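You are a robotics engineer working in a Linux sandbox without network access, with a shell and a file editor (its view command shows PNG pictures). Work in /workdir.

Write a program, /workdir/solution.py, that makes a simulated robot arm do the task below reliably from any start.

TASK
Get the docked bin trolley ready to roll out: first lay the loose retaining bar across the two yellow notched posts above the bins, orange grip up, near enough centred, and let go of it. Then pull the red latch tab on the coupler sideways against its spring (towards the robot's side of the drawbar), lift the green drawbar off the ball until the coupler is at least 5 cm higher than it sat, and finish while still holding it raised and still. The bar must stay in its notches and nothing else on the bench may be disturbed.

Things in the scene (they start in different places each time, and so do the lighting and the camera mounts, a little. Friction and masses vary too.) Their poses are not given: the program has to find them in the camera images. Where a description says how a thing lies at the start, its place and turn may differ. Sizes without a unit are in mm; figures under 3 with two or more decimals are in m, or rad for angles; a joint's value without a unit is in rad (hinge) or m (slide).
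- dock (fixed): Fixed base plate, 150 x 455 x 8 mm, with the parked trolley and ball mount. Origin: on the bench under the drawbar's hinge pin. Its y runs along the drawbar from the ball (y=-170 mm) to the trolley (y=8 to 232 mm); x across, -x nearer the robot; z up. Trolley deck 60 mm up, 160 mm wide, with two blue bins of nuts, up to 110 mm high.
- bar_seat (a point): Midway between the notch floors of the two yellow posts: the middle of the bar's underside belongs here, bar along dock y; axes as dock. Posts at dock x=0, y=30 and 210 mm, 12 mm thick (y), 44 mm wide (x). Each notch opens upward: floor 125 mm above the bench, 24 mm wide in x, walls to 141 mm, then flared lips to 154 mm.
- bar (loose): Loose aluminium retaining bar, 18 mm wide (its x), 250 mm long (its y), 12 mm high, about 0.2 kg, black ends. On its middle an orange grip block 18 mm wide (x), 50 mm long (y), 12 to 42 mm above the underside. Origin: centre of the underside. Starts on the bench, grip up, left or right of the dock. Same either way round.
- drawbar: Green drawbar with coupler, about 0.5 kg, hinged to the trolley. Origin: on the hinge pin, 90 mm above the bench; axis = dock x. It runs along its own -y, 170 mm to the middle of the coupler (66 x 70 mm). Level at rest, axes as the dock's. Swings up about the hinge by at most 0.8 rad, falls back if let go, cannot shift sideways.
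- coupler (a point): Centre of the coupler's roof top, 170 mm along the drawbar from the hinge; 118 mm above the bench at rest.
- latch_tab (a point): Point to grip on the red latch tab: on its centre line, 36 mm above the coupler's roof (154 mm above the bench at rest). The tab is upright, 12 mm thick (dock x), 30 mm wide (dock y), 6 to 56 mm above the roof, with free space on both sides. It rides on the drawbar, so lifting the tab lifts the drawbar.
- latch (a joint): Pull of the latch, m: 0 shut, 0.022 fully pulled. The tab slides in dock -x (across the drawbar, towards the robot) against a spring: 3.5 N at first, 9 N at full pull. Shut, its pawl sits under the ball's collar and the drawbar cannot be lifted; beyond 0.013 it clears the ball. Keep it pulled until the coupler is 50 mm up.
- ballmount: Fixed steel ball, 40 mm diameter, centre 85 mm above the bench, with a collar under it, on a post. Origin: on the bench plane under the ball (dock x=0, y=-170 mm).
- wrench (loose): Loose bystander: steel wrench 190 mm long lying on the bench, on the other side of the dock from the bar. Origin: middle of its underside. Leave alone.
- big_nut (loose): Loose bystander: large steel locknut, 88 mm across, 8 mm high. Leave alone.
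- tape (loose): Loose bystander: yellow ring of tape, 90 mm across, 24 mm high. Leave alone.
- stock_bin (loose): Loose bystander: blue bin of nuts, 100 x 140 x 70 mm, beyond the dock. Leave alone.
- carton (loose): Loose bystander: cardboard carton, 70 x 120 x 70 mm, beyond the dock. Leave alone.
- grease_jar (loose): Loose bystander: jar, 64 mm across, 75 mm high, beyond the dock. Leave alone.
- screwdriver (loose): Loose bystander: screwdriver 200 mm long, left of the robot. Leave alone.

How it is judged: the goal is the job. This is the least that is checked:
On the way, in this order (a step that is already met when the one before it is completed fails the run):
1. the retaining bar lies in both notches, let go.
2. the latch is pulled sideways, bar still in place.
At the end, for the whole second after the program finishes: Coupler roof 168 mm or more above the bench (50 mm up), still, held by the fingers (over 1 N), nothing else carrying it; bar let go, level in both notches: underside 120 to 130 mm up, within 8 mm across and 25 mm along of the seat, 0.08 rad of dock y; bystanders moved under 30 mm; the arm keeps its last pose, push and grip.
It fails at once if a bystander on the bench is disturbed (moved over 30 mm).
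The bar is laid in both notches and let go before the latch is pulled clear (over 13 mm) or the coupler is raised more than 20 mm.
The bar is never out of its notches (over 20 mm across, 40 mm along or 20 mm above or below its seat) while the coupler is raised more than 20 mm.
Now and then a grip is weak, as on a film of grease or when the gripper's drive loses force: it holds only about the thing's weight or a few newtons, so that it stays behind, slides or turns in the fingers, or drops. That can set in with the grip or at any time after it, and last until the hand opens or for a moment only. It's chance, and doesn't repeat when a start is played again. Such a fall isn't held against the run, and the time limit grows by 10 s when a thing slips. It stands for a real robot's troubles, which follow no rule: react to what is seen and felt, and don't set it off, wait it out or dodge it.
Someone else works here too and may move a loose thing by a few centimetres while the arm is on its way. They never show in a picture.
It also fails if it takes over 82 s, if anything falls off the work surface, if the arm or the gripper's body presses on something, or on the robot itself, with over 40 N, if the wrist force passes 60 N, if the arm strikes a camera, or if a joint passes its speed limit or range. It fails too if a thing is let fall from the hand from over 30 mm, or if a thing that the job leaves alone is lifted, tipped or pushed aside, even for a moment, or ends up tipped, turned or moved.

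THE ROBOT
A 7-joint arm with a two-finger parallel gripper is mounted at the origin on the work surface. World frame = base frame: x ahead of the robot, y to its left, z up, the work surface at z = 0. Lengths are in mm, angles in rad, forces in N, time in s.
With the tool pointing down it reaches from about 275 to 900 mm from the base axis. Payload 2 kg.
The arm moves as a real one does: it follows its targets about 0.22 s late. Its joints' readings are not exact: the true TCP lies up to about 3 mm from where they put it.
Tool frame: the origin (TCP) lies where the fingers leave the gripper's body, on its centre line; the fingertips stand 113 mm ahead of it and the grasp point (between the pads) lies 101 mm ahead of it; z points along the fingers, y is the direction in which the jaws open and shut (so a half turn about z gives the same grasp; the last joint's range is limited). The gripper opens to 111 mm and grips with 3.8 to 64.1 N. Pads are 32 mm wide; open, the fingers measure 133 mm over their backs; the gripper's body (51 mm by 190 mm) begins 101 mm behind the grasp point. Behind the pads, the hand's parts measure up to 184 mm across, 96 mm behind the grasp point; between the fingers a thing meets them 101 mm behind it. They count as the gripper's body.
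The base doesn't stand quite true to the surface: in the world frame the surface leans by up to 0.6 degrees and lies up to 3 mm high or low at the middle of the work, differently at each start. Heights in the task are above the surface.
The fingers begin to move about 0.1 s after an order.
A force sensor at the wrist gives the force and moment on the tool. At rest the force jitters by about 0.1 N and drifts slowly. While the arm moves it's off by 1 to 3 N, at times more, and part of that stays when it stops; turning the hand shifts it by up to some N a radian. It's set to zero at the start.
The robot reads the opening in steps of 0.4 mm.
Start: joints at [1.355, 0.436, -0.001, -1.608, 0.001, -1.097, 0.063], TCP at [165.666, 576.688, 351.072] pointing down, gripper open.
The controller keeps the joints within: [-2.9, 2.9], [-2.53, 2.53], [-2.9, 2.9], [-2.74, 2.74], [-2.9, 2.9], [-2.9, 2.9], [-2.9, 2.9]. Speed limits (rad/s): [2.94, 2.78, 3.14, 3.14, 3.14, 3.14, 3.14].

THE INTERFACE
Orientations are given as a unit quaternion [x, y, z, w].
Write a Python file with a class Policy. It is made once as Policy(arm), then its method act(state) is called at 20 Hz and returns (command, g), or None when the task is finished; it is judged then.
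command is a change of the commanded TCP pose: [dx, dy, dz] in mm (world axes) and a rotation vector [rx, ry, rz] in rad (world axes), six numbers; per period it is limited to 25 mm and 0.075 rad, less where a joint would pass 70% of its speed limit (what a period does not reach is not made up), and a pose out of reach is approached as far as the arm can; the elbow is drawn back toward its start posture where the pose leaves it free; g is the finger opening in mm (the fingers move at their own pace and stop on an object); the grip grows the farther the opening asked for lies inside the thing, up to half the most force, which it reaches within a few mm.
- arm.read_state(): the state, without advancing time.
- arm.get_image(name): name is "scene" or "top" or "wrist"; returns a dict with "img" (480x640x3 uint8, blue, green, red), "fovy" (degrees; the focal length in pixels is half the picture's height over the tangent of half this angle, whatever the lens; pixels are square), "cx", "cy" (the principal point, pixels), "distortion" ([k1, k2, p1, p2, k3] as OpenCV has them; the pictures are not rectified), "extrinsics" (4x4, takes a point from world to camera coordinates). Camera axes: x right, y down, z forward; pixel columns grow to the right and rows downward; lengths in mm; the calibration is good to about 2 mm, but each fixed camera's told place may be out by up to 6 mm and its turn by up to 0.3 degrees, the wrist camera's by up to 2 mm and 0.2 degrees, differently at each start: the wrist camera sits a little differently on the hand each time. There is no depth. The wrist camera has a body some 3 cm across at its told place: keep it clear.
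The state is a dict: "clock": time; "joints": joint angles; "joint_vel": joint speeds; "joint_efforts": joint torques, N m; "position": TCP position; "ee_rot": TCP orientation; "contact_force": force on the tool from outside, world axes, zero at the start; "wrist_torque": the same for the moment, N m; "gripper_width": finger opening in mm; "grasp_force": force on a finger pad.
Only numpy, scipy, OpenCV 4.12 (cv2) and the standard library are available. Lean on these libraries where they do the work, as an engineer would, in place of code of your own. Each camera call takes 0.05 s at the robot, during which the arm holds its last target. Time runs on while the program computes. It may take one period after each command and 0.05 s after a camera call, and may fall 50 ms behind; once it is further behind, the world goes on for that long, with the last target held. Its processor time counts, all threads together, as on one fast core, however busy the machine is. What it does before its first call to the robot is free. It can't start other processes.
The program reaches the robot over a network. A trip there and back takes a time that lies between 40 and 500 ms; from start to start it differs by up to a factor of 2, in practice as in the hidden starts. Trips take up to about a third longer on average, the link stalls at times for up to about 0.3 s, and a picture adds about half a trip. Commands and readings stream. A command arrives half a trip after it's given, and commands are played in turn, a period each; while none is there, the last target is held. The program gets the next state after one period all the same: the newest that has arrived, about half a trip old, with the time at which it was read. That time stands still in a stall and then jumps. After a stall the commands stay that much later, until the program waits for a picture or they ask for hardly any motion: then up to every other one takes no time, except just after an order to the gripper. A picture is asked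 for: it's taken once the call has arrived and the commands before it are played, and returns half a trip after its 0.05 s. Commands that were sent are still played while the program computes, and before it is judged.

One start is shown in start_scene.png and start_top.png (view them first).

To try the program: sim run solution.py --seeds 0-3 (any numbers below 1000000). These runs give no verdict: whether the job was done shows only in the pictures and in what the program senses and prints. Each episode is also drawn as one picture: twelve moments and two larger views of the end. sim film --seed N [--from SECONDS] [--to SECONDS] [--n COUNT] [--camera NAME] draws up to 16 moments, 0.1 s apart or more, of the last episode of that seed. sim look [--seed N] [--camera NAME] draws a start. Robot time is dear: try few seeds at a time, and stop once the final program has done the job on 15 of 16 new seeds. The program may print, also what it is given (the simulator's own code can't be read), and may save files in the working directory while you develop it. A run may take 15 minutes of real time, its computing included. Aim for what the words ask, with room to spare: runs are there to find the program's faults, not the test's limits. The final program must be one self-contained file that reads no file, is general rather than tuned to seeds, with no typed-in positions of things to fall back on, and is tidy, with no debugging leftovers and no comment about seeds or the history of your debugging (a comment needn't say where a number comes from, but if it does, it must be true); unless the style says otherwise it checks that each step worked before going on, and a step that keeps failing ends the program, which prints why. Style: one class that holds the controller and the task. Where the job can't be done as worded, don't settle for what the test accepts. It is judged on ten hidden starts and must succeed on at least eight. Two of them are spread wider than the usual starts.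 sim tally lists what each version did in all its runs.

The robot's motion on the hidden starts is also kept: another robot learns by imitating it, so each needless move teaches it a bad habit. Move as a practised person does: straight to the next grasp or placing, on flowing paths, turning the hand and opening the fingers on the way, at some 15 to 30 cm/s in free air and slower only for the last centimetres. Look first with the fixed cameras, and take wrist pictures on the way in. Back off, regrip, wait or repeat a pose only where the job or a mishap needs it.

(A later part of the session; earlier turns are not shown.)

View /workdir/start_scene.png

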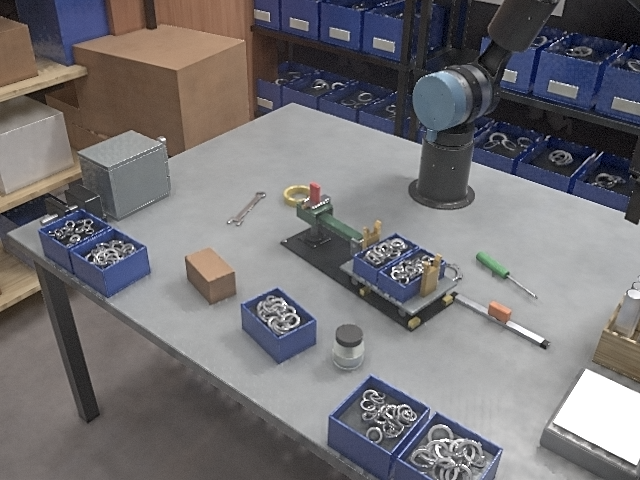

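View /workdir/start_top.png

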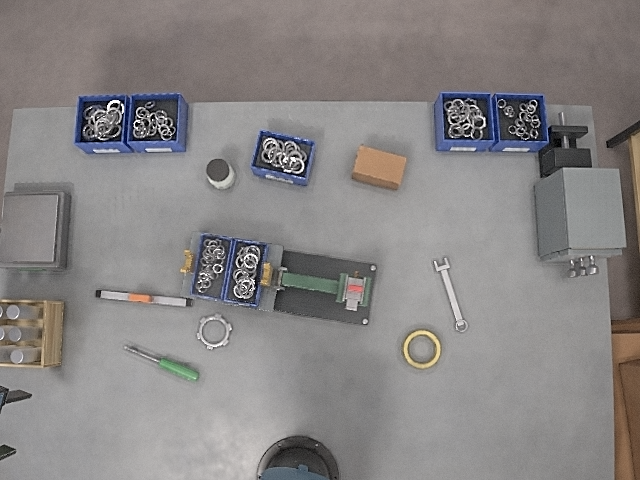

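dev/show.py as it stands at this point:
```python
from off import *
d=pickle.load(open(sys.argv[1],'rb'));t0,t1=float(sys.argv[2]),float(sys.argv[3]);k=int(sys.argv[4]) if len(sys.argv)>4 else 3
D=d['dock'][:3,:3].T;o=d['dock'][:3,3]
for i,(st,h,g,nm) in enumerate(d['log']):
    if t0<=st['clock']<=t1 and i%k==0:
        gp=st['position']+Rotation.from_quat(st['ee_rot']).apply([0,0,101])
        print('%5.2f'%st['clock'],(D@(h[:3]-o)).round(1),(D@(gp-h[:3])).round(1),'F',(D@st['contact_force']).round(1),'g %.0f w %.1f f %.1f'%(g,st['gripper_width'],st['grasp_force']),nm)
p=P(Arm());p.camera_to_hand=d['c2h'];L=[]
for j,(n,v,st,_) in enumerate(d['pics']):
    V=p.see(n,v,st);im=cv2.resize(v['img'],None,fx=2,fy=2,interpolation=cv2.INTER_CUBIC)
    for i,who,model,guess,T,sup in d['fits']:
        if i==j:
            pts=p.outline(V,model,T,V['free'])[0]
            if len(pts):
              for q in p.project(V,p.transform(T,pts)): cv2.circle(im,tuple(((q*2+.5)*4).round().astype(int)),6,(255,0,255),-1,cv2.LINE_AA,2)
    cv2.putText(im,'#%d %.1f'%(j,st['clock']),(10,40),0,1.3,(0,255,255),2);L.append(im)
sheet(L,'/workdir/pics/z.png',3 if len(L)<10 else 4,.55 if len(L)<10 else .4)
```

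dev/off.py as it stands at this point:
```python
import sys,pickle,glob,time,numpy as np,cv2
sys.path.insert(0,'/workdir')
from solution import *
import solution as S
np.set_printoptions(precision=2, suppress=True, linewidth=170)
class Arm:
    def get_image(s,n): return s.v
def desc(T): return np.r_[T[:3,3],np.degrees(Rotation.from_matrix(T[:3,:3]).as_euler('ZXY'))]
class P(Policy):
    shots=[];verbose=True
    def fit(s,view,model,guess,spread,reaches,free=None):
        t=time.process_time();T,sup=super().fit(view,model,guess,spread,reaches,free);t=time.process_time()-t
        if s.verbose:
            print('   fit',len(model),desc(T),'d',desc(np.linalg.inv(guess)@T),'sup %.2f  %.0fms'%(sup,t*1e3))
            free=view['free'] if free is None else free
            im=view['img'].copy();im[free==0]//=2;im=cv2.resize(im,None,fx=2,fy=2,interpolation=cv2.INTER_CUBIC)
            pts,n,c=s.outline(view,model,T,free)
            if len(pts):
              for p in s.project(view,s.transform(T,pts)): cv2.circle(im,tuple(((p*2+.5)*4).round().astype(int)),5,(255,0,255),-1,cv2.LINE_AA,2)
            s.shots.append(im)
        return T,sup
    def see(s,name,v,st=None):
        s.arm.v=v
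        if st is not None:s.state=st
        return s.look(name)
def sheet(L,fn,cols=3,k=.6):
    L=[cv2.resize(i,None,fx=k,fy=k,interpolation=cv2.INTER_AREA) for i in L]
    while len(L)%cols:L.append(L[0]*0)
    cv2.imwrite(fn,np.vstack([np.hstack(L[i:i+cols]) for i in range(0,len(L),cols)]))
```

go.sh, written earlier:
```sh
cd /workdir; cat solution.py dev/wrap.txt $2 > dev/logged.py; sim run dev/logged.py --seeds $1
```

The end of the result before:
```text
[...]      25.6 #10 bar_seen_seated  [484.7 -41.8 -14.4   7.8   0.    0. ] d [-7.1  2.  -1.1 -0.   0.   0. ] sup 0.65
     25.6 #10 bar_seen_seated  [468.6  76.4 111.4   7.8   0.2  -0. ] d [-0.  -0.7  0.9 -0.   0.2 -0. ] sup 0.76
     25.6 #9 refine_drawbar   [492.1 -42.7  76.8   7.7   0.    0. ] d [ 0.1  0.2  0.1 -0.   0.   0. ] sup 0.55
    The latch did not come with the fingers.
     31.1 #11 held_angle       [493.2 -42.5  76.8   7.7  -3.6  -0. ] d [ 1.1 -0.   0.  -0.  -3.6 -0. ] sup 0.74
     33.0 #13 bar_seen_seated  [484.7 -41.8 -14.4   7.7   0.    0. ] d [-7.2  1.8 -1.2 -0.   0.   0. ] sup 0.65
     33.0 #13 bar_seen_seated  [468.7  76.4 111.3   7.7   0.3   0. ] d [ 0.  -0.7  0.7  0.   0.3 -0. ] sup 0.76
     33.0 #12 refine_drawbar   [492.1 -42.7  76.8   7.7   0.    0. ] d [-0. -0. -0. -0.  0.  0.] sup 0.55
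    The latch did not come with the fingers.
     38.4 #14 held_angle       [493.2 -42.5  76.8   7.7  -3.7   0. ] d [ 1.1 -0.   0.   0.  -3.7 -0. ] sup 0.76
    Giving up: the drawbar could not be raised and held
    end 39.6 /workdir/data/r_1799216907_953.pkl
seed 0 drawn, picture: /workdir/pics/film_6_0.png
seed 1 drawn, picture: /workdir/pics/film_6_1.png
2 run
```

```bash
cd /workdir/dev; python3 show.py ../data/r_1799216907_953.pkl 2 19 2
```

View /workdir/pics/z.png

View /workdir/pics/film_6_0.png

```text
 2.05 [ 17.5 416.4 126.2] [-68.7  66.4  39.1] F [0.8 2.3 0.6] g 111 w 111.1 f 0.0 approach_bar/move
 2.16 [ 19.4 414.6 125.2] [-50.8  49.5  29.6] F [ 2.9  2.9 -1. ] g 111 w 111.1 f 0.0 approach_bar/move
 2.25 [ 19.5 414.5 125. ] [-34.5  34.1  21. ] F [ 3.6  2.3 -0.9] g 56 w 111.1 f 0.0 reach_and_grip/move
 2.65 [ 19.7 413.7 122.1] [-2.1  1.7  4.7] F [1.4 2.6 0.3] g 56 w 111.1 f 0.0 reach_and_grip/move
 2.76 [ 20.6 411.3 113.3] [-2.2  4.7 13.2] F [0.9 2.5 0.5] g 56 w 111.1 f 0.0 reach_and_grip/move
 2.83 [ 21.8 407.7 100. ] [-3.1  8.5 26.4] F [1.2 2.8 0. ] g 56 w 107.8 f 0.0 reach_and_grip/move
 2.95 [ 23.  404.2  85.5] [-3.3 11.1 39.6] F [0.5 2.5 0.3] g 56 w 79.5 f 0.0 reach_and_grip/move
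 3.05 [ 23.7 402.1  70.9] [-2.5 12.3 50.6] F [1.  1.9 0.1] g 56 w 59.5 f 0.0 reach_and_grip/move
 3.15 [ 23.9 401.5  56.9] [-1.9 10.9 56.4] F [1.6 2.7 1.2] g 56 w 56.3 f 0.0 reach_and_grip/move
 3.26 [ 23.9 401.5  45.7] [-1.5  7.1 54.1] F [ 1.9  2.9 -0.4] g 56 w 55.9 f 0.0 reach_and_grip/move
 3.36 [ 23.9 401.5  38.8] [-0.9  3.8 46.9] F [-0.3  2.3 -0.3] g 56 w 55.9 f 0.0 reach_and_grip/move
 3.45 [ 23.9 401.5  35.9] [-0.5  1.9 36.9] F [1.1 2.5 0.6] g 56 w 55.9 f 0.0 reach_and_grip/move
 3.56 [ 23.9 401.5  35.3] [-0.4  0.9 23.7] F [ 0.6  2.1 -0.9] g 56 w 55.9 f 0.0 reach_and_grip/move
 3.66 [ 23.9 401.5  35.3] [-0.4  0.6 13.5] F [ 1.   2.3 -1.2] g 56 w 55.9 f 0.0 reach_and_grip/wait
 3.76 [ 23.9 401.5  35.3] [-0.4  0.5  6.6] F [ 1.7  2.3 -0.8] g 56 w 55.9 f 0.0 reach_and_grip/wait
 3.83 [ 23.9 401.5  35.3] [-0.3  0.4  3.7] F [ 1.1  2.4 -0.6] g 0 w 55.9 f 0.0 reach_and_grip/wait
 3.96 [ 23.9 401.5  35.3] [-0.   0.4  1.8] F [ 1.   2.5 -0.3] g 0 w 55.9 f 0.0 reach_and_grip/wait
 4.06 [ 23.9 401.5  35.3] [-0.1  0.2  1.3] F [1.5 2.6 0.1] g 0 w 55.9 f 0.0 reach_and_grip/wait
 4.14 [ 23.9 401.5  35.3] [-0.3  0.1  1. ] F [1.3 2.6 0.1] g 0 w 44.3 f 0.0 reach_and_grip/wait
 4.24 [ 23.9 401.5  35.3] [0.1 0.4 0.8] F [ 3.6  4.2 -0.9] g 0 w 17.8 f 17.6 reach_and_grip/wait
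 4.36 [ 23.9 401.5  36.3] [ 0.3  0.4 -0.3] F [-0.3  2.2  5.6] g 0 w 17.8 f 32.0 pick_and_place/move
 4.45 [ 23.9 401.5  42.2] [ 0.3  0.4 -6.2] F [-0.5  2.   5.9] g 0 w 17.8 f 32.0 pick_and_place/move
 4.56 [ 23.9 401.5  54.2] [  0.3   0.4 -18.2] F [-0.3  2.1  5.6] g 0 w 17.8 f 32.0 pick_and_place/move
 4.66 [ 23.9 401.5  69. ] [  0.3   0.5 -32.9] F [ 1.4  2.2 -2.2] g 0 w 17.8 f 32.0 pick_and_place/move
 4.76 [ 23.9 401.5  84.1] [ -0.6   0.1 -47.3] F [ 1.5  1.9 -2.5] g 0 w 17.8 f 32.0 pick_and_place/move
 4.86 [ 23.9 401.5 101. ] [ -1.3  -0.4 -59.1] F [ 1.4  2.7 -2.7] g 0 w 17.8 f 32.0 pick_and_place/move
 4.96 [ 23.9 401.5 122.5] [ -0.7  -0.2 -69.2] F [-0.2  1.4 -2.5] g 0 w 17.8 f 32.0 pick_and_place/move
 5.05 [ 23.9 401.5 148.1] [  0.3   0.4 -81.3] F [ 0.   2.2 -2.2] g 0 w 17.8 f 32.0 pick_and_place/move
 5.16 [ 23.9 401.5 175. ] [  0.7   0.7 -91.3] F [ 0.9  1.1 -1.9] g 0 w 17.8 f 32.0 pick_and_place/move
 5.26 [ 23.9 401.  201.6] [   0.6    1.  -100.7] F [ 1.2  3.5 -4.5] g 0 w 17.8 f 32.0 pick_and_place/move
 5.35 [ 23.3 395.4 222.9] [   1.     6.5 -103.3] F [ 0.5  0.9 -2.3] g 0 w 17.8 f 32.0 pick_and_place/move
 5.45 [ 21.7 378.9 233.3] [  2.8  23.2 -89.7] F [ 1.9  2.3 -2.9] g 0 w 17.8 f 32.0 pick_and_place/move
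 5.56 [ 19.3 353.9 235.2] [  5.6  48.3 -63.4] F [ 3.5  1.9 -1.1] g 0 w 17.8 f 32.0 pick_and_place/move
 5.66 [ 16.6 327.  235.2] [  8.2  74.3 -38.3] F [ 2.1  2.7 -1.6] g 0 w 17.8 f 32.0 pick_and_place/move
 5.75 [ 14.  300.1 235.2] [ 10.1  96.  -19.8] F [ 1.8  5.9 -1.5] g 0 w 17.8 f 32.0 pick_and_place/move
 5.86 [ 11.3 273.2 235.2] [ 11.6 106.7  -6.6] F [ 1.8  3.2 -0.4] g 0 w 17.8 f 32.0 pick_and_place/move
 5.96 [  8.7 246.4 235.2] [ 11.9 109.8  -2.4] F [ 0.2  2.5 -2.8] g 0 w 17.8 f 32.0 pick_and_place/move
 6.05 [  6.  219.5 235. ] [ 11.4 112.1  -1.3] F [ 1.6  0.3 -0.4] g 0 w 17.8 f 32.0 pick_and_place/move
 6.16 [  3.4 193.  233.2] [ 11.6 110.2   1.2] F [ 2.7  2.3 -2.7] g 0 w 17.8 f 32.0 pick_and_place/move
 6.26 [  0.9 167.6 227.9] [ 11.8 109.3   7. ] F [ 1.8  2.6 -0.3] g 0 w 17.8 f 32.0 pick_and_place/move
 6.36 [ -1.  147.9 221.7] [ 11.3 102.6  13.5] F [ 0.8  2.4 -2.6] g 0 w 17.8 f 32.0 pick_and_place/move
 6.46 [ -1.9 138.7 218.5] [ 9.7 85.3 16.3] F [ 1.1  1.1 -2.6] g 0 w 17.8 f 32.0 pick_and_place/move
 6.53 [ -2.1 137.1 218. ] [ 8.1 67.3 15.5] F [ 1.2  1.3 -1.5] g 0 w 17.8 f 32.0 pick_and_place/move
 6.95 [ -2.  136.8 217.6] [0.7 4.3 1.6] F [ 0.2  0.7 -1.9] g 0 w 17.8 f 32.0 lay_down/move
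 7.05 [ -1.3 135.3 215.4] [-0.2  4.6  3.3] F [ 1.1  0.5 -2.2] g 0 w 17.8 f 32.0 lay_down/move
 7.15 [  0.1 132.1 211. ] [-1.8  7.2  7.4] F [ 0.7  1.1 -1.7] g 0 w 17.8 f 32.0 lay_down/move
 7.24 [  1.9 128.3 205.6] [-3.6 10.1 12.6] F [ 0.7  0.5 -2.3] g 0 w 17.8 f 32.0 lay_down/move
 7.35 [  3.3 125.2 199.8] [-4.8 12.1 17.8] F [-0.   0.6 -1.5] g 0 w 17.8 f 32.0 lay_down/move
 7.45 [  3.9 123.7 193.4] [-4.5 12.  22.2] F [ 1.   0.9 -1. ] g 0 w 17.8 f 32.0 lay_down/move
 7.55 [  4.1 123.4 186.5] [-3.4  9.4 25.1] F [ 0.3  0.3 -1.6] g 0 w 17.8 f 32.0 lay_down/move
 7.65 [  4.1 123.4 179.5] [-2.1  5.6 26.8] F [ 0.4 -0.  -1.6] g 17 w 17.8 f 32.0 lay_down/move
 7.75 [  4.1 123.4 173. ] [-1.   2.4 27.4] F [ 0.3 -0.6 -0.9] g 17 w 17.8 f 32.0 lay_down/move
 7.85 [  4.1 123.4 168.2] [-0.3  0.9 26. ] F [ 0.1  1.3 -1.9] g 17 w 17.8 f 32.0 lay_down/move
 7.94 [  4.1 123.4 165.3] [-0.   0.6 22.8] F [ 1.2  0.3 -0.8] g 17 w 17.8 f 32.0 lay_down/move
 8.05 [  4.1 123.4 163.4] [ 0.1  0.6 17.5] F [ 0.2  1.6 -2.5] g 17 w 17.8 f 32.0 lay_down/move
 8.14 [  4.1 123.4 162.3] [ 0.   0.6 13. ] F [ 0.9  0.7 -1.6] g 17 w 17.8 f 32.0 lay_down/move
 8.25 [  4.1 123.4 162. ] [-0.   0.5  8.1] F [ 0.2  0.8 -2.2] g 17 w 17.8 f 32.0 lay_down/move
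 8.34 [  4.1 123.4 161.9] [0.1 0.5 5.1] F [ 0.8  0.2 -2.1] g 17 w 17.8 f 32.0 lay_down/wait
 8.44 [  4.1 123.4 161.9] [0.1 0.7 3. ] F [ 0.5  0.8 -2.1] g 17 w 17.8 f 32.0 lay_down/wait
 8.55 [  4.1 123.4 161.9] [0.2 0.7 1.6] F [ 0.7  1.  -1.8] g 17 w 17.8 f 32.0 lay_down/wait
 8.65 [  4.1 123.4 161.9] [0.2 0.6 1. ] F [ 0.6  0.8 -1.9] g 17 w 17.8 f 32.0 lay_down/wait
 8.75 [  4.1 123.4 161.9] [0.2 0.5 0.6] F [ 0.9  0.6 -1.7] g 17 w 17.8 f 32.0 lay_down/wait
 8.85 [  4.1 123.4 161.9] [0.2 0.5 0.2] F [ 0.8  0.7 -1.8] g 17 w 17.8 f 32.0 lay_down/wait
 8.95 [  4.1 123.4 161.9] [ 0.1  0.4 -0. ] F [ 0.6  1.1 -0. ] g 44 w 17.8 f 32.0 release/wait
 9.05 [  4.1 123.4 161.9] [ 0.2  0.4 -0.1] F [0.5 1.2 1.3] g 44 w 17.8 f 32.0 release/wait
 9.15 [  4.1 123.4 161.9] [ 0.2  0.4 -0. ] F [0.8 0.9 0.2] g 44 w 17.8 f 32.0 release/wait
 9.23 [  4.1 123.4 163. ] [ 0.2  0.4 -1. ] F [0.8 0.8 0.3] g 44 w 29.8 f 0.0 go_above_tab/move
 9.35 [  4.1 123.4 168.9] [ 0.3  0.4 -6.7] F [0.6 0.6 0. ] g 44 w 42.8 f 0.0 go_above_tab/move
 9.45 [  4.1 123.4 180.9] [  0.2   0.4 -18.6] F [0.6 0.7 0.2] g 44 w 43.9 f 0.0 go_above_tab/move
 9.55 [  4.1 121.7 194.9] [  0.4   2.1 -32.4] F [1. 1. 0.] g 44 w 43.9 f 0.0 go_above_tab/move
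 9.64 [  4.  112.  204.9] [ -0.3  11.7 -41.1] F [ 0.5  0.4 -0.7] g 44 w 43.9 f 0.0 go_above_tab/move
 9.74 [  3.9  91.3 209.5] [ -0.9  32.3 -40.1] F [ 1.1  0.4 -0. ] g 44 w 43.9 f 0.0 go_above_tab/move
 9.85 [  3.7  64.9 211.2] [  0.1  58.4 -30.3] F [0.8 0.6 0.4] g 44 w 43.9 f 0.0 go_above_tab/move
 9.95 [  3.5  38.  212.6] [  1.3  83.  -19.4] F [ 0.7  1.5 -0.2] g 44 w 43.9 f 0.0 go_above_tab/move
10.05 [  3.4  11.  214. ] [  2.1 100.4 -11.3] F [2.4 2.3 1.7] g 44 w 43.9 f 0.0 go_above_tab/move
10.14 [  3.2 -16.  215.4] [  2.2 110.3  -7.7] F [1.8 0.1 1.2] g 44 w 43.9 f 0.0 go_above_tab/move
10.22 [  3.  -42.9 216.8] [  2.2 117.6  -6.4] F [1.5 0.7 1.1] g 44 w 43.9 f 0.0 go_above_tab/move
10.35 [  2.9 -69.9 218.2] [  2.3 112.1  -4.3] F [ 1.5 -0.   0.7] g 44 w 43.9 f 0.0 go_above_tab/move
10.45 [  2.7 -96.9 219.6] [  2.3 112.5  -3.8] F [0.6 0.7 2. ] g 44 w 43.9 f 0.0 go_above_tab/move
10.55 [   2.5 -123.7  221. ] [  2.3 112.5  -3.7] F [ 0.5 -0.8 -1. ] g 44 w 43.9 f 0.0 go_above_tab/move
10.64 [   2.4 -147.2  222.2] [  2.2 111.4  -3.6] F [ 0.9 -0.3 -0.9] g 44 w 43.9 f 0.0 go_above_tab/move
10.75 [   2.3 -161.1  223. ] [ 1.9 96.  -2.8] F [ 0.9  1.5 -1.2] g 44 w 43.9 f 0.0 go_above_tab/move
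10.85 [   2.3 -165.1  223.2] [ 1.3 72.4 -1.4] F [-0.6  2.4  1.4] g 44 w 43.9 f 0.0 go_above_tab/move
10.93 [   2.2 -165.3  223. ] [ 0.8 50.3 -0.1] F [1.2 0.9 1.6] g 44 w 43.9 f 0.0 reach_and_grip/move
11.57 [   1.9 -165.4  220. ] [1.1 2.  3.9] F [0.8 0.6 0. ] g 44 w 43.9 f 0.0 reach_and_grip/move
11.67 [   1.1 -165.6  210.9] [ 1.7  1.8 12.8] F [ 0.6  0.4 -0.3] g 44 w 43.9 f 0.0 reach_and_grip/move
11.78 [   0.4 -165.9  197.1] [ 2.3  1.6 26.4] F [ 0.9  0.8 -0.1] g 44 w 43.9 f 0.0 reach_and_grip/move
11.87 [   0.1 -165.9  183.1] [ 2.7  1.3 40. ] F [0.5 0.8 0.6] g 44 w 43.9 f 0.0 reach_and_grip/move
11.96 [   0.1 -165.9  172.1] [ 3.   0.8 48.2] F [1.4 0.3 1.2] g 44 w 43.9 f 0.0 reach_and_grip/move
12.07 [   0.1 -165.9  165.3] [ 2.   0.5 46.2] F [ 1.2  1.1 -0.1] g 44 w 43.9 f 0.0 reach_and_grip/move
12.18 [   0.1 -165.9  162.5] [ 0.8  0.1 35.8] F [0.1 1.1 0.5] g 44 w 43.9 f 0.0 reach_and_grip/move
12.28 [   0.1 -165.9  162. ] [ 0.   0.2 23.4] F [ 1.   1.2 -0.7] g 44 w 43.9 f 0.0 reach_and_grip/move
12.38 [   0.1 -165.9  162. ] [-0.3  0.4 12.8] F [ 0.6  0.1 -0.7] g 44 w 43.9 f 0.0 reach_and_grip/wait
12.47 [   0.1 -165.9  162. ] [-0.3  0.5  6.1] F [ 0.3  0.7 -0.4] g 44 w 43.9 f 0.0 reach_and_grip/wait
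12.57 [   0.1 -165.9  162. ] [0.  0.6 2.8] F [0.9 0.8 0.3] g 0 w 43.9 f 0.0 reach_and_grip/wait
12.67 [   0.1 -165.9  162. ] [0.4 0.7 1.8] F [0.8 0.8 0.4] g 0 w 43.9 f 0.0 reach_and_grip/wait
12.77 [   0.1 -165.9  162. ] [0.5 0.5 1.3] F [0.4 0.5 0.4] g 0 w 43.9 f 0.0 reach_and_grip/wait
12.88 [   0.1 -165.9  162. ] [0.4 0.5 0.8] F [0.9 0.9 0. ] g 0 w 28.3 f 0.0 reach_and_grip/wait
12.97 [   0.  -165.9  162. ] [1.4 0.4 0.6] F [5.  1.1 6.2] g 0 w 12.0 f 32.0 raise_drawbar/move
13.07 [  -1.4 -165.9  162. ] [3.2 0.4 0.5] F [ 4.2  2.5 10.1] g 0 w 12.0 f 32.0 raise_drawbar/move
13.18 [  -5.6 -165.9  162. ] [7.6 0.4 0.5] F [4.  2.2 6.3] g 0 w 12.0 f 32.0 raise_drawbar/move
13.28 [ -11.6 -165.9  162. ] [13.8  0.4  0.5] F [4.  2.2 6.9] g 0 w 12.0 f 32.0 raise_drawbar/move
13.38 [ -15.9 -166.   162. ] [17.9  0.4  0.5] F [5.1 2.6 7.2] g 0 w 12.0 f 32.0 raise_drawbar/move
13.46 [ -17.3 -166.   162. ] [18.2  0.4  0.5] F [5.5 2.1 8.2] g 0 w 12.0 f 32.0 raise_drawbar/move
13.57 [ -17.4 -166.   162. ] [14.6  0.4  0.6] F [6.2 2.3 7.4] g 0 w 12.0 f 32.0 raise_drawbar/move
13.68 [ -17.4 -166.   162. ] [10.3  0.4  0.6] F [7.3 1.9 4.3] g 0 w 12.0 f 32.1 raise_drawbar/wait
13.78 [ -17.4 -166.   162. ] [6.8 0.4 0.7] F [8.1 2.1 2.4] g 0 w 12.0 f 32.1 raise_drawbar/wait
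13.88 [ -17.4 -166.   162. ] [5.2 0.4 0.7] F [8.6 2.  2.5] g 0 w 12.0 f 32.1 raise_drawbar/wait
13.97 [ -17.4 -166.   162. ] [4.6 0.4 0.7] F [8.8 2.2 3.3] g 0 w 12.0 f 32.1 raise_drawbar/wait
14.06 [ -17.4 -166.   162. ] [4.4 0.4 0.7] F [8.7 2.4 3.4] g 0 w 12.0 f 32.1 raise_drawbar/wait
14.18 [ -17.4 -166.   162. ] [4.3 0.4 0.7] F [8.7 2.4 3.9] g 0 w 12.0 f 32.1 raise_drawbar/wait
14.28 [ -17.4 -166.   162. ] [4.2 0.4 0.7] F [8.7 2.5 3.7] g 0 w 12.0 f 32.1 raise_drawbar/wait
14.38 [ -17.4 -166.   162. ] [4.2 0.4 0.7] F [8.6 2.5 4. ] g 0 w 12.0 f 32.1 raise_drawbar/wait
14.47 [ -17.4 -166.   162. ] [4.2 0.4 0.7] F [8.7 2.5 3.7] g 0 w 12.0 f 32.1 raise_drawbar/wait
14.57 [ -17.4 -166.   162. ] [4.2 0.4 0.7] F [8.7 2.5 3.9] g 0 w 12.0 f 32.1 raise_drawbar/wait
14.67 [ -17.4 -166.   162. ] [4.2 0.4 0.7] F [8.8 2.4 3.9] g 0 w 12.0 f 32.1 raise_drawbar/wait
14.78 [ -17.4 -166.   162. ] [4.2 0.4 0.7] F [8.8 2.4 3.6] g 0 w 12.0 f 32.1 raise_drawbar/wait
14.88 [ -17.4 -166.   162. ] [4.2 0.4 0.7] F [8.8 2.4 3.7] g 0 w 12.0 f 32.1 settle/wait
14.97 [ -17.4 -166.   162. ] [4.2 0.4 0.7] F [8.8 2.3 3.9] g 0 w 12.0 f 32.1 settle/wait
15.07 [ -17.4 -166.   162. ] [4.2 0.4 0.7] F [8.8 2.6 3.8] g 0 w 12.0 f 32.1 settle/wait
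15.18 [ -17.4 -166.   162. ] [4.2 0.4 0.7] F [8.7 2.5 3.9] g 0 w 12.0 f 32.1 settle/wait
15.28 [ -17.4 -166.   162. ] [4.2 0.5 0.7] F [8.5 2.6 3.8] g 0 w 12.0 f 32.1 settle/wait
15.37 [ -17.4 -166.   162. ] [4.2 0.4 0.7] F [8.6 2.2 3.9] g 0 w 12.0 f 32.1 settle/wait
15.47 [ -17.4 -166.   162. ] [4.2 0.4 0.7] F [8.6 2.3 3.7] g 0 w 12.0 f 32.1 settle/wait
15.53 [ -17.4 -166.   162. ] [4.2 0.4 0.7] F [8.7 2.4 3.6] g 0 w 12.0 f 32.1 settle/wait
15.68 [ -17.4 -166.   162. ] [4.2 0.4 0.7] F [8.6 2.3 3.9] g 0 w 12.0 f 32.1 settle/wait
15.78 [ -17.4 -166.   162. ] [4.2 0.4 0.7] F [8.8 2.4 3.6] g 0 w 12.0 f 32.1 settle/wait
15.86 [ -17.4 -166.   162. ] [4.2 0.4 0.7] F [8.6 2.6 3.7] g 0 w 12.0 f 32.1 settle/wait
15.97 [ -17.4 -166.   162. ] [4.2 0.4 0.7] F [8.7 2.4 3.7] g 0 w 12.0 f 32.1 settle/wait
16.07 [ -17.4 -166.   162. ] [4.2 0.5 0.7] F [8.6 2.5 3.7] g 0 w 12.0 f 32.1 settle/wait
16.18 [ -17.4 -166.   162. ] [4.2 0.4 0.7] F [8.6 2.2 3.8] g 0 w 12.0 f 32.1 settle/wait
16.25 [ -17.4 -166.   162. ] [4.2 0.4 0.7] F [8.6 2.3 3.7] g 0 w 12.0 f 32.1 settle/wait
16.65 [ -16.9 -166.   162. ] [3.7 0.4 0.7] F [8.8 2.4 3.7] g 0 w 12.0 f 32.1 let_drawbar_down/move
16.75 [ -14.1 -166.   162. ] [0.9 0.4 0.7] F [8.5 2.5 3.9] g 0 w 12.0 f 32.1 let_drawbar_down/move
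16.86 [  -8.8 -165.9  162. ] [-4.5  0.4  0.7] F [8.5 2.5 3.7] g 0 w 12.0 f 32.1 let_drawbar_down/move
16.96 [  -3.6 -165.9  162. ] [-9.6  0.4  0.7] F [7.9 2.2 4.5] g 0 w 12.0 f 32.1 let_drawbar_down/move
17.06 [  -1.3 -165.9  162. ] [-11.4   0.5   0.8] F [ 7.3  1.  -2.9] g 0 w 12.0 f 32.1 let_drawbar_down/move
17.15 [  -0.9 -165.9  162. ] [-10.3   0.4   0.7] F [ 7.4  2.4 -3.3] g 0 w 12.0 f 32.1 let_drawbar_down/move
17.26 [  -0.9 -165.9  162. ] [-6.2  0.4  0.7] F [ 5.6  2.4 -0.4] g 44 w 12.0 f 32.1 release/wait
17.35 [  -0.9 -165.9  162. ] [-2.7  0.4  0.6] F [5.5 2.9 1.7] g 44 w 12.0 f 32.1 release/wait
17.46 [  -0.9 -165.9  162. ] [-0.3  0.4  0.6] F [5.1 3.  3.5] g 44 w 12.0 f 32.0 release/wait
17.56 [  -0.9 -165.9  163.1] [-0.7  0.2 -0.7] F [ 0.8  1.  -0.3] g 44 w 29.8 f 0.0 go_above_tab/move
17.65 [  -0.9 -165.9  169. ] [-1.2  0.3 -6.9] F [ 0.5  0.6 -0.1] g 44 w 42.1 f 0.0 go_above_tab/move
17.76 [  -0.9 -165.9  180.9] [ -0.8   0.1 -18.7] F [ 0.8  0.8 -0. ] g 44 w 43.9 f 0.0 go_above_tab/move
17.85 [  -0.7 -165.9  196.2] [ -0.6   0.2 -33.8] F [1.1 0.8 0.2] g 44 w 43.9 f 0.0 go_above_tab/move
17.95 [  -0.  -165.9  211.2] [ -1.4   0.6 -47.8] F [ 0.8  0.9 -0.8] g 44 w 43.9 f 0.0 go_above_tab/move
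18.06 [   0.8 -165.9  220.9] [ -2.4   0.8 -51.6] F [ 1.4  1.5 -0.7] g 44 w 43.9 f 0.0 go_above_tab/move
18.16 [   1.1 -165.9  223.9] [ -2.2   0.5 -43.1] F [ 0.9  0.8 -0.5] g 44 w 43.9 f 0.0 go_above_tab/move
18.26 [   1.1 -166.   223.8] [ -1.3   0.1 -28.4] F [1.7 1.1 0.7] g 44 w 43.9 f 0.0 reach_and_grip/move
18.89 [   0.9 -166.4  220.8] [0.2 1.  2.7] F [0.7 0.5 0. ] g 44 w 43.9 f 0.0 reach_and_grip/move
18.98 [   0.3 -167.6  211.8] [ 0.9  2.1 12.1] F [ 0.7  0.6 -0.2] g 44 w 43.9 f 0.0 reach_and_grip/move
```

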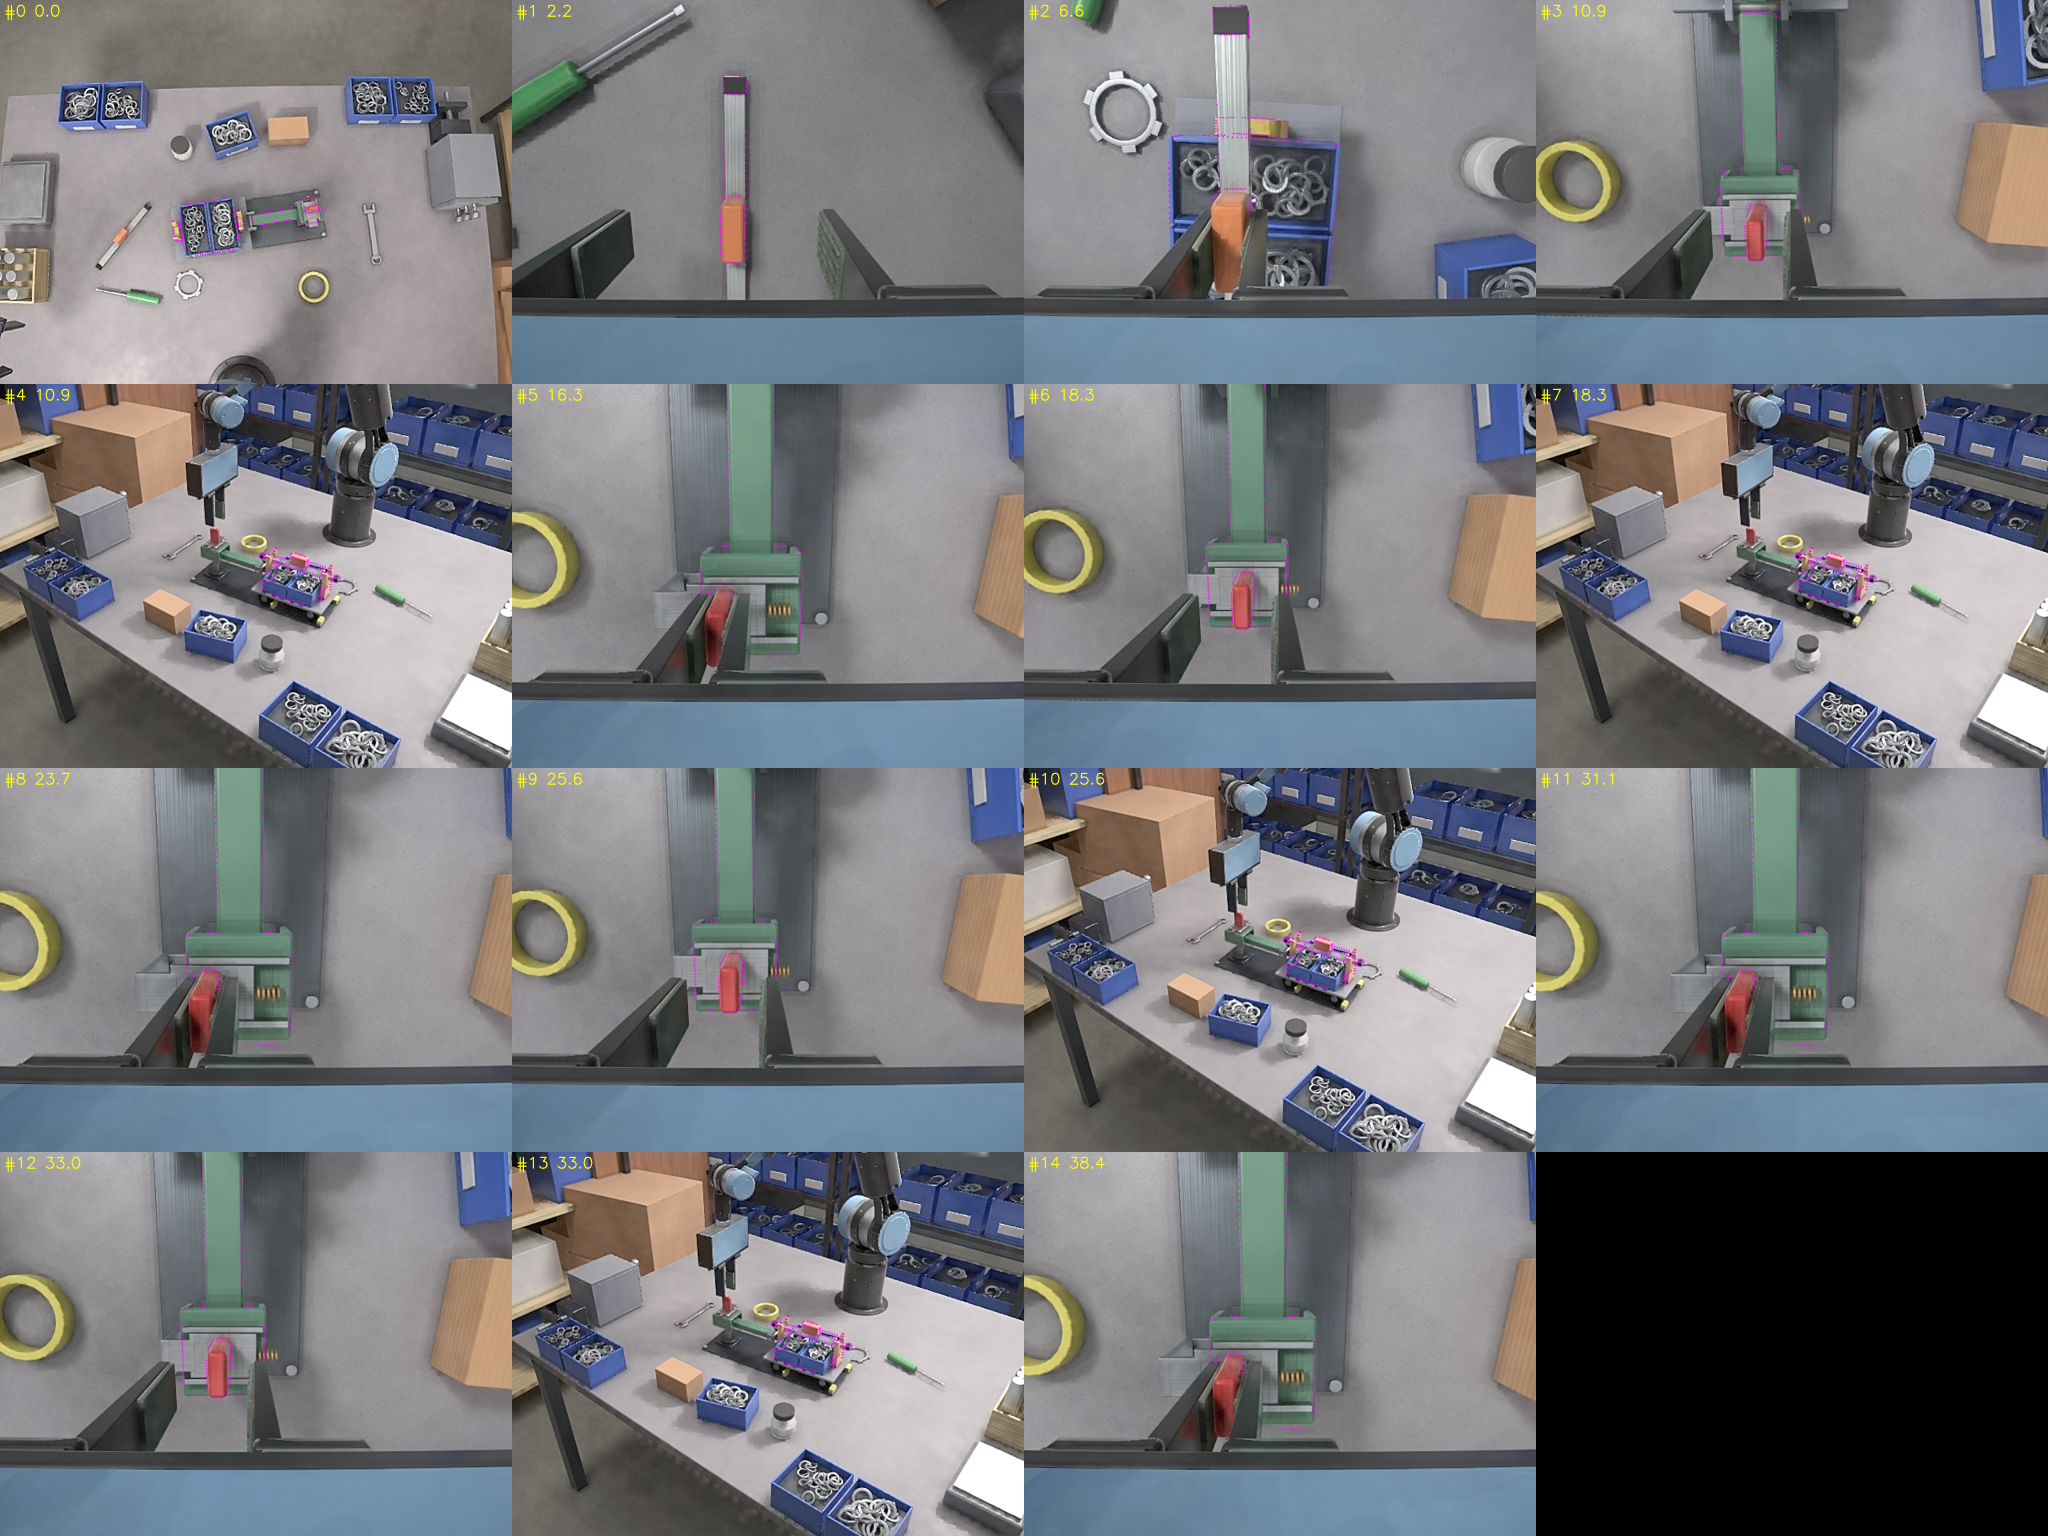

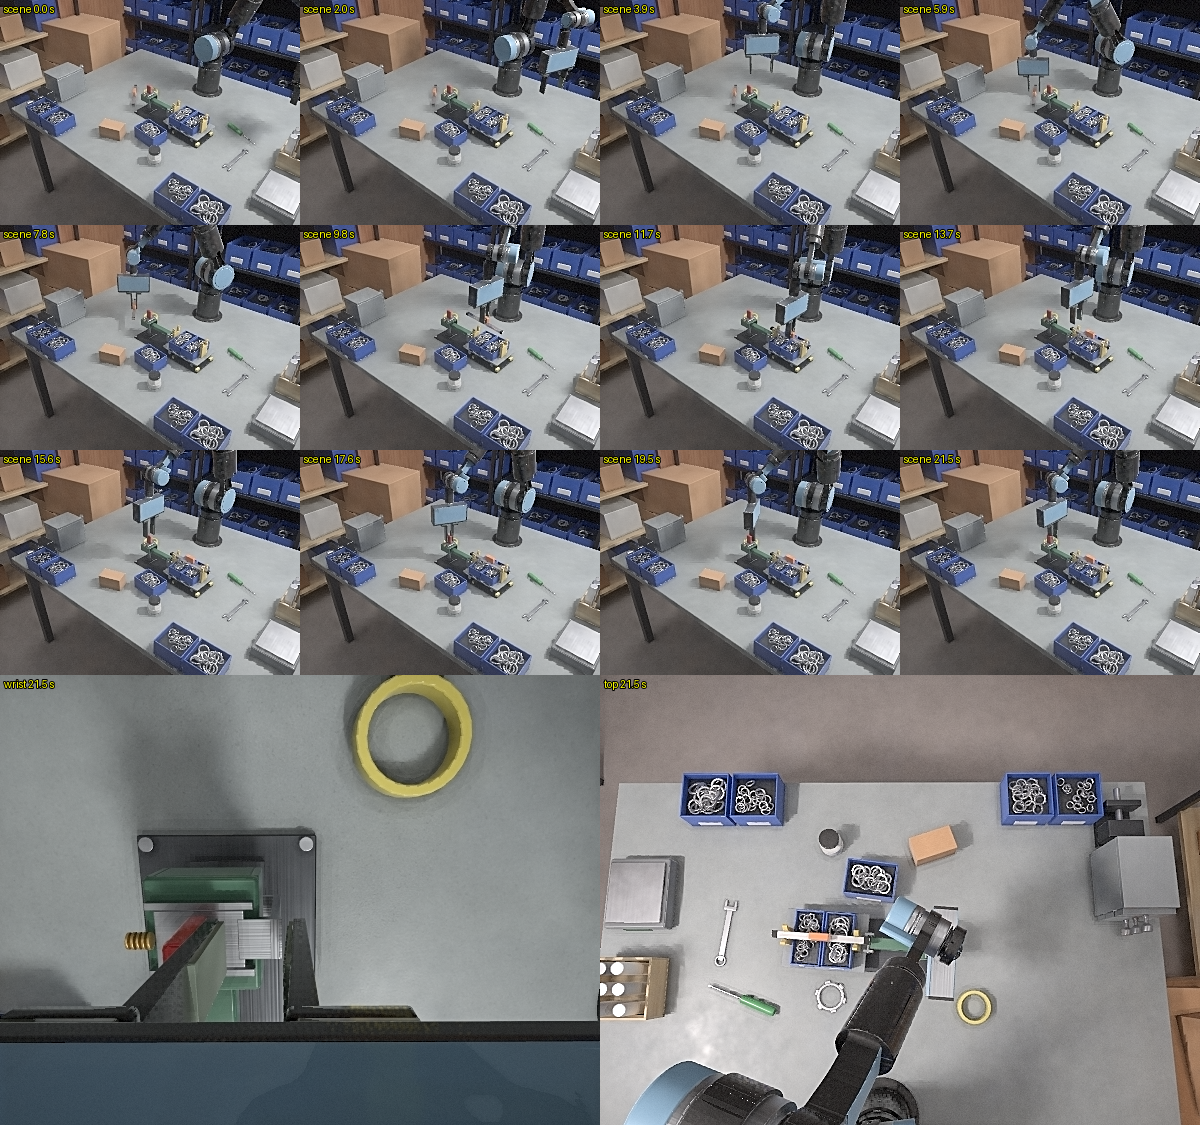

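```bash
cd /workdir/dev; cat > t3.py <<'E'
from off import *
d=pickle.load(open('../data/r_1799216907_953.pkl','rb'))
p=P(Arm());p.camera_to_hand=d['c2h'];L=[]
T=[f for f in d['fits'] if f[1]=='refine_drawbar'][0][4]
for j in (3,9,5):
    n,v,st,_=d['pics'][j];V=p.see(n,v,st)
    im=cv2.resize(v['img'][180:380,180:380],None,fx=4,fy=4,interpolation=cv2.INTER_CUBIC)
    for b in DRAWBAR:
        c=p.corners(*b[:3]);q=(p.project(V,p.transform(T,c))+.5-180)*4
        for a in range(8):
            for k in (1,2,4):
                if not a&k: cv2.line(im,tuple(q[a].round().astype(int)),tuple(q[a|k].round().astype(int)),(255,0,255),1)
    L.append(im)
cv2.imwrite('../pics/z.png',np.hstack(L))
E
python3 t3.py
cat > t4.py <<'E'
from off import *
P.verbose=False
p0=pickle.load(open(glob.glob('../data/p0_0*')[0],'rb'))
p=P(Arm());p.state=p0['st'];rows=[]
for i in list(range(6,150)):
    v=dict(p0['top']);v['img']=cv2.imread('../pics/look_%d.png'%i)
    V=p.see('top',v)
    try: D=p.find_dock(V)
    except RuntimeError: print(i,'no dock');continue
    B=p.find_bar([V],False)
    if B is None: print(i,'no bar');continue
    B2,sup=p.fit(V,BAR,B,(5,5,0,0,0,.05),(4,2))
    rel=np.linalg.inv(B)@D
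    obs=p.transform(rel,[(x,y,0) for x in(-25,0,25) for y in (216,-185)])
    clr=np.max(np.c_[abs(obs[:,0])-95,abs(obs[:,1])-26],axis=1).min()
    rows.append(np.r_[i,desc(D)[[0,1,3]],desc(B)[[0,1,3]],(np.linalg.inv(D)@B)[:2,3],clr,sup,desc(np.linalg.inv(B)@B2)[3]])
rows=np.array(rows);print(rows.min(0),rows.max(0),sep='\n');print(rows[np.argsort(rows[:,-3])[:6]]);print(rows[np.argsort(rows[:,-2])[:6]])
E
python3 t4.py
```

View /workdir/pics/z.png

```text
[   6.    414.67 -147.18  -16.17  348.93 -531.8    -0.   -291.15 -671.87   -0.18    0.75   -4.28]
[149.   673.58 166.43  14.01 645.09 565.5  176.47 176.88 612.15 410.14   1.     4.72]
[[ 114.    462.31  -57.78    6.12  563.68 -315.26  130.63   73.34 -266.83   -0.18    0.9    -3.43]
 [ 119.    668.66   11.67    8.53  616.09  322.04  100.84   -5.97  314.74    2.89    0.98   -2.25]
 [  57.    440.35   72.17  -10.12  591.44  325.77   20.63  104.16  276.21    3.82    0.85   -3.7 ]
 [ 145.    604.73  -59.55    7.83  507.66 -298.71   13.75 -128.76 -223.7    12.2     0.93    3.55]
 [  37.    659.88   83.24  -15.06  598.72  303.72  146.68 -116.36  197.01   20.66    1.     -2.74]
 [  71.    584.41   16.78  -10.09  525.97  323.52  103.13 -111.29  291.74   23.43    0.95    3.54]]
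[[  85.    519.26  111.55    2.61  487.23  477.86   13.75  -15.3   367.39  120.67    0.75   -0.57]
 [  32.    563.32   52.82    3.39  433.51 -449.69   45.84 -159.28 -493.96  212.61    0.82   -3.05]
 [ 126.    513.52   17.83    9.25  486.2   364.42  135.22   28.77  346.47   53.68    0.82    3.09]
 [ 139.    546.22  -87.75   11.89  537.01  331.4     2.29   77.32  412.07  176.05    0.82    2.57]
 [  47.    584.1   148.33    8.05  493.04 -339.59   59.59 -158.51 -470.35  211.48    0.83   -3.64]
 [ 113.    627.93 -108.12    3.32  479.22  321.78    6.88 -123.54  437.8   201.48    0.84   -3.12]]
```

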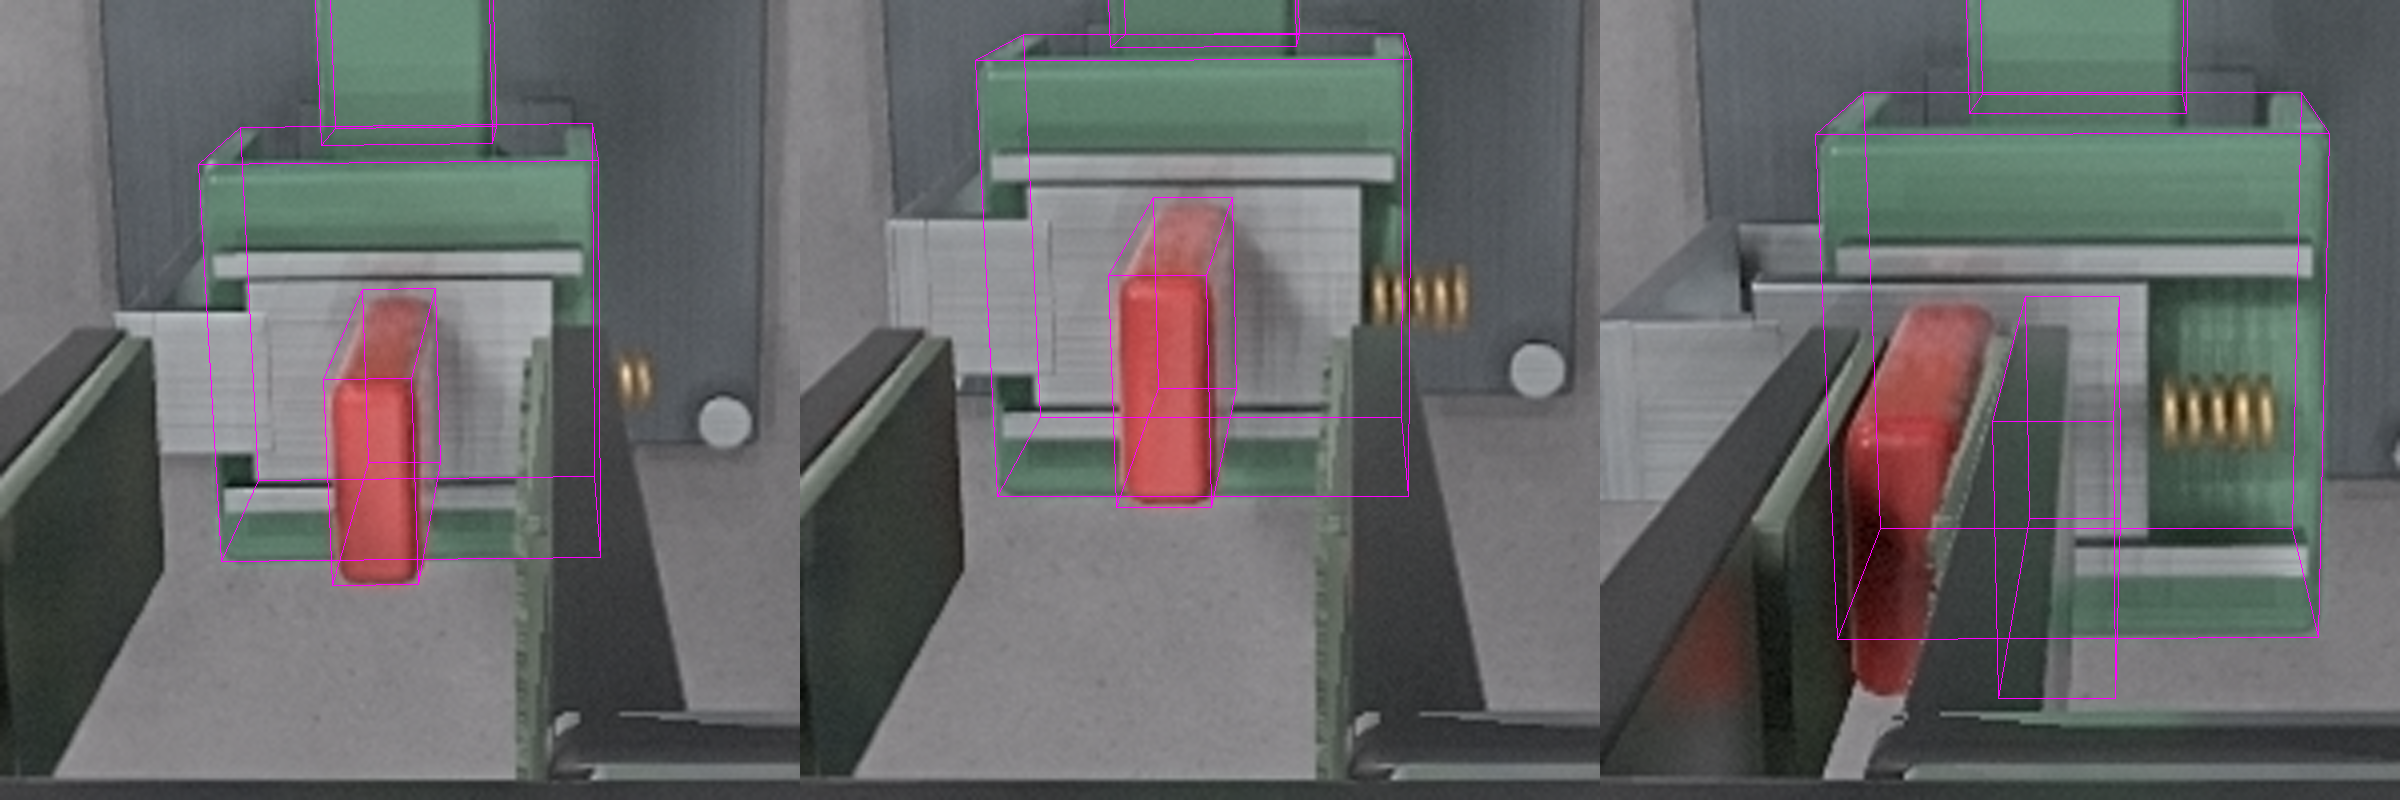

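```bash
cd /workdir; cat > dev/grip.txt <<'E'
_L=Policy
class Policy(_L):
    def pick_and_place(s,bar):
        g=s.bar_grasp(bar);s.opening=40
        yield from s.move((g,100));yield from s.settle()
        for o in (17.5,17.0,16.5,16,15,14,12,14,16,17,17.5,25,16.5):
            s.opening=o;tr=[]
            for k in range(16):
                yield np.zeros(6)
                if k%3==0: tr.append((round(s.state['gripper_width'],1),round(s.state['grasp_force'],1)))
            print(o,tr)
        tr=[]
        yield from s.move((g-np.eye(6)[2]*4,5),ok=lambda:tr.append(round(s.state['contact_force'][2],1)) or s.force_is_low(30))
        yield from s.wait(lambda:tr.append(round(s.state['contact_force'][2],1)) or not s.force_is_low(35),.8)
        print(np.array(tr))
        raise RuntimeError('probe')
E
bash dev/go.sh 2 dev/grip.txt; cd dev; cat > t5.py <<'E'
from off import *
p0=pickle.load(open(glob.glob('../data/p0_1_1300*')[0] if 0 else glob.glob('../data/p0_*131009165*')[0],'rb'))
for f in glob.glob('../data/p0*'):
    p0=pickle.load(open(f,'rb'))
    if abs(p0['top']['img'].astype(int)-cv2.imread('../pics/look_1.png')).mean()<5: break
p=P(Arm());p.state=p0['st'];A=p.see('top',p0['top']);B=p.see('scene',p0['scene'])
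for a,b in zip([(559,169),(617,168),(626,247),(566,249)],[(105,169),(69,149),(124,128),(160,143)]):
    n=[cv2.undistortPoints(np.float64([[q]]),v['K'],v['distortion']).ravel() for v,q in((A,a),(B,b))]
    X=cv2.triangulatePoints(A['extrinsics'][:3],B['extrinsics'][:3],*n).ravel();print(X[:3]/X[3])
E
python3 t5.py
```

```text
seed 2: ran (18.87 s)
  peaks (forces smoothed over 0.04 s; joint_speed as a share of its limit): {'wrist_N': 15.82, 'joint_speed': 0.15}; upsets: ['bar was moved 19 mm at 2.5 s']
  printed:
      0.0 #0 find_dock        [ 460.6 -115.5    0.   -11.6    0.     0. ] d [-0.5  0.3  0.   0.5  0.   0. ] sup 0.72
      2.7 #1 refine_bar       [545.7 354.8  -3.2 164.9   0.    0. ] d [-0.4 -0.9 -3.2  1.   0.   0. ] sup 0.92
    17.5 [(39.9, 0.0), (39.9, 0.0), (39.9, 0.0), (22.1, 1.4), (17.8, 18.2), (17.8, 18.7)]
    17.0 [(17.8, 18.7), (17.8, 18.7), (17.8, 18.7), (17.8, 32.0), (17.8, 32.0), (17.8, 32.0)]
    16.5 [(17.8, 32.0), (17.8, 32.0), (17.8, 32.0), (17.8, 32.0), (17.8, 32.0), (17.8, 32.0)]
    16 [(17.8, 32.0), (17.8, 32.0), (17.8, 32.0), (17.8, 32.0), (17.8, 32.0), (17.8, 32.0)]
    15 [(17.8, 32.0), (17.8, 32.0), (17.8, 32.0), (17.8, 32.0), (17.8, 32.0), (17.8, 32.0)]
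    14 [(17.8, 32.0), (17.8, 32.0), (17.8, 32.0), (17.8, 32.0), (17.8, 32.0), (17.8, 32.0)]
    12 [(17.8, 32.0), (17.8, 32.0), (17.8, 32.0), (17.8, 32.0), (17.8, 32.0), (17.8, 32.0)]
    14 [(17.8, 32.0), (17.8, 32.0), (17.8, 32.0), (17.8, 32.0), (17.8, 32.0), (17.8, 32.0)]
    16 [(17.8, 32.0), (17.8, 32.0), (17.8, 32.0), (17.8, 32.0), (17.8, 32.0), (17.8, 32.0)]
    17 [(17.8, 32.0), (17.8, 32.0), (17.8, 32.0), (17.8, 32.0), (17.8, 32.0), (17.8, 32.0)]
    17.5 [(17.8, 32.0), (17.8, 32.0), (17.8, 32.0), (17.8, 18.7), (17.8, 18.7), (17.8, 18.7)]
    25 [(17.8, 18.7), (17.8, 18.7), (17.8, 18.7), (23.6, 0.0), (25.0, 0.0), (25.0, 0.0)]
    16.5 [(25.0, 0.0), (25.0, 0.0), (25.0, 0.0), (17.8, 32.0), (17.8, 32.0), (17.8, 32.1)]
    [ 0.1  0.1  0.1  0.1 -0.8 -1.5 -1.3 -1.3 -1.3 -1.5 -1.3 -1.3 -1.4 -1.1 -0.7 -0.   0.2  0.2  0.   4.9  4.9  5.1  5.   4.6  4.3  4.8  4.8  4.4  4.2  4.6  4.4  4.5  4.5
      4.5  4.5  4.7  4.6  4.2  4.5  4.5  4.5]
    Giving up: probe
    end 17.3 /workdir/data/r_1799217089_728.pkl
seed 2 drawn, picture: /workdir/pics/film_7_2.png
1 run
[ 714.61 -600.82  148.31]
[ 717.65 -746.08  159.71]
[ 531.27 -747.01  155.53]
[ 527.93 -596.81  153.11]
```

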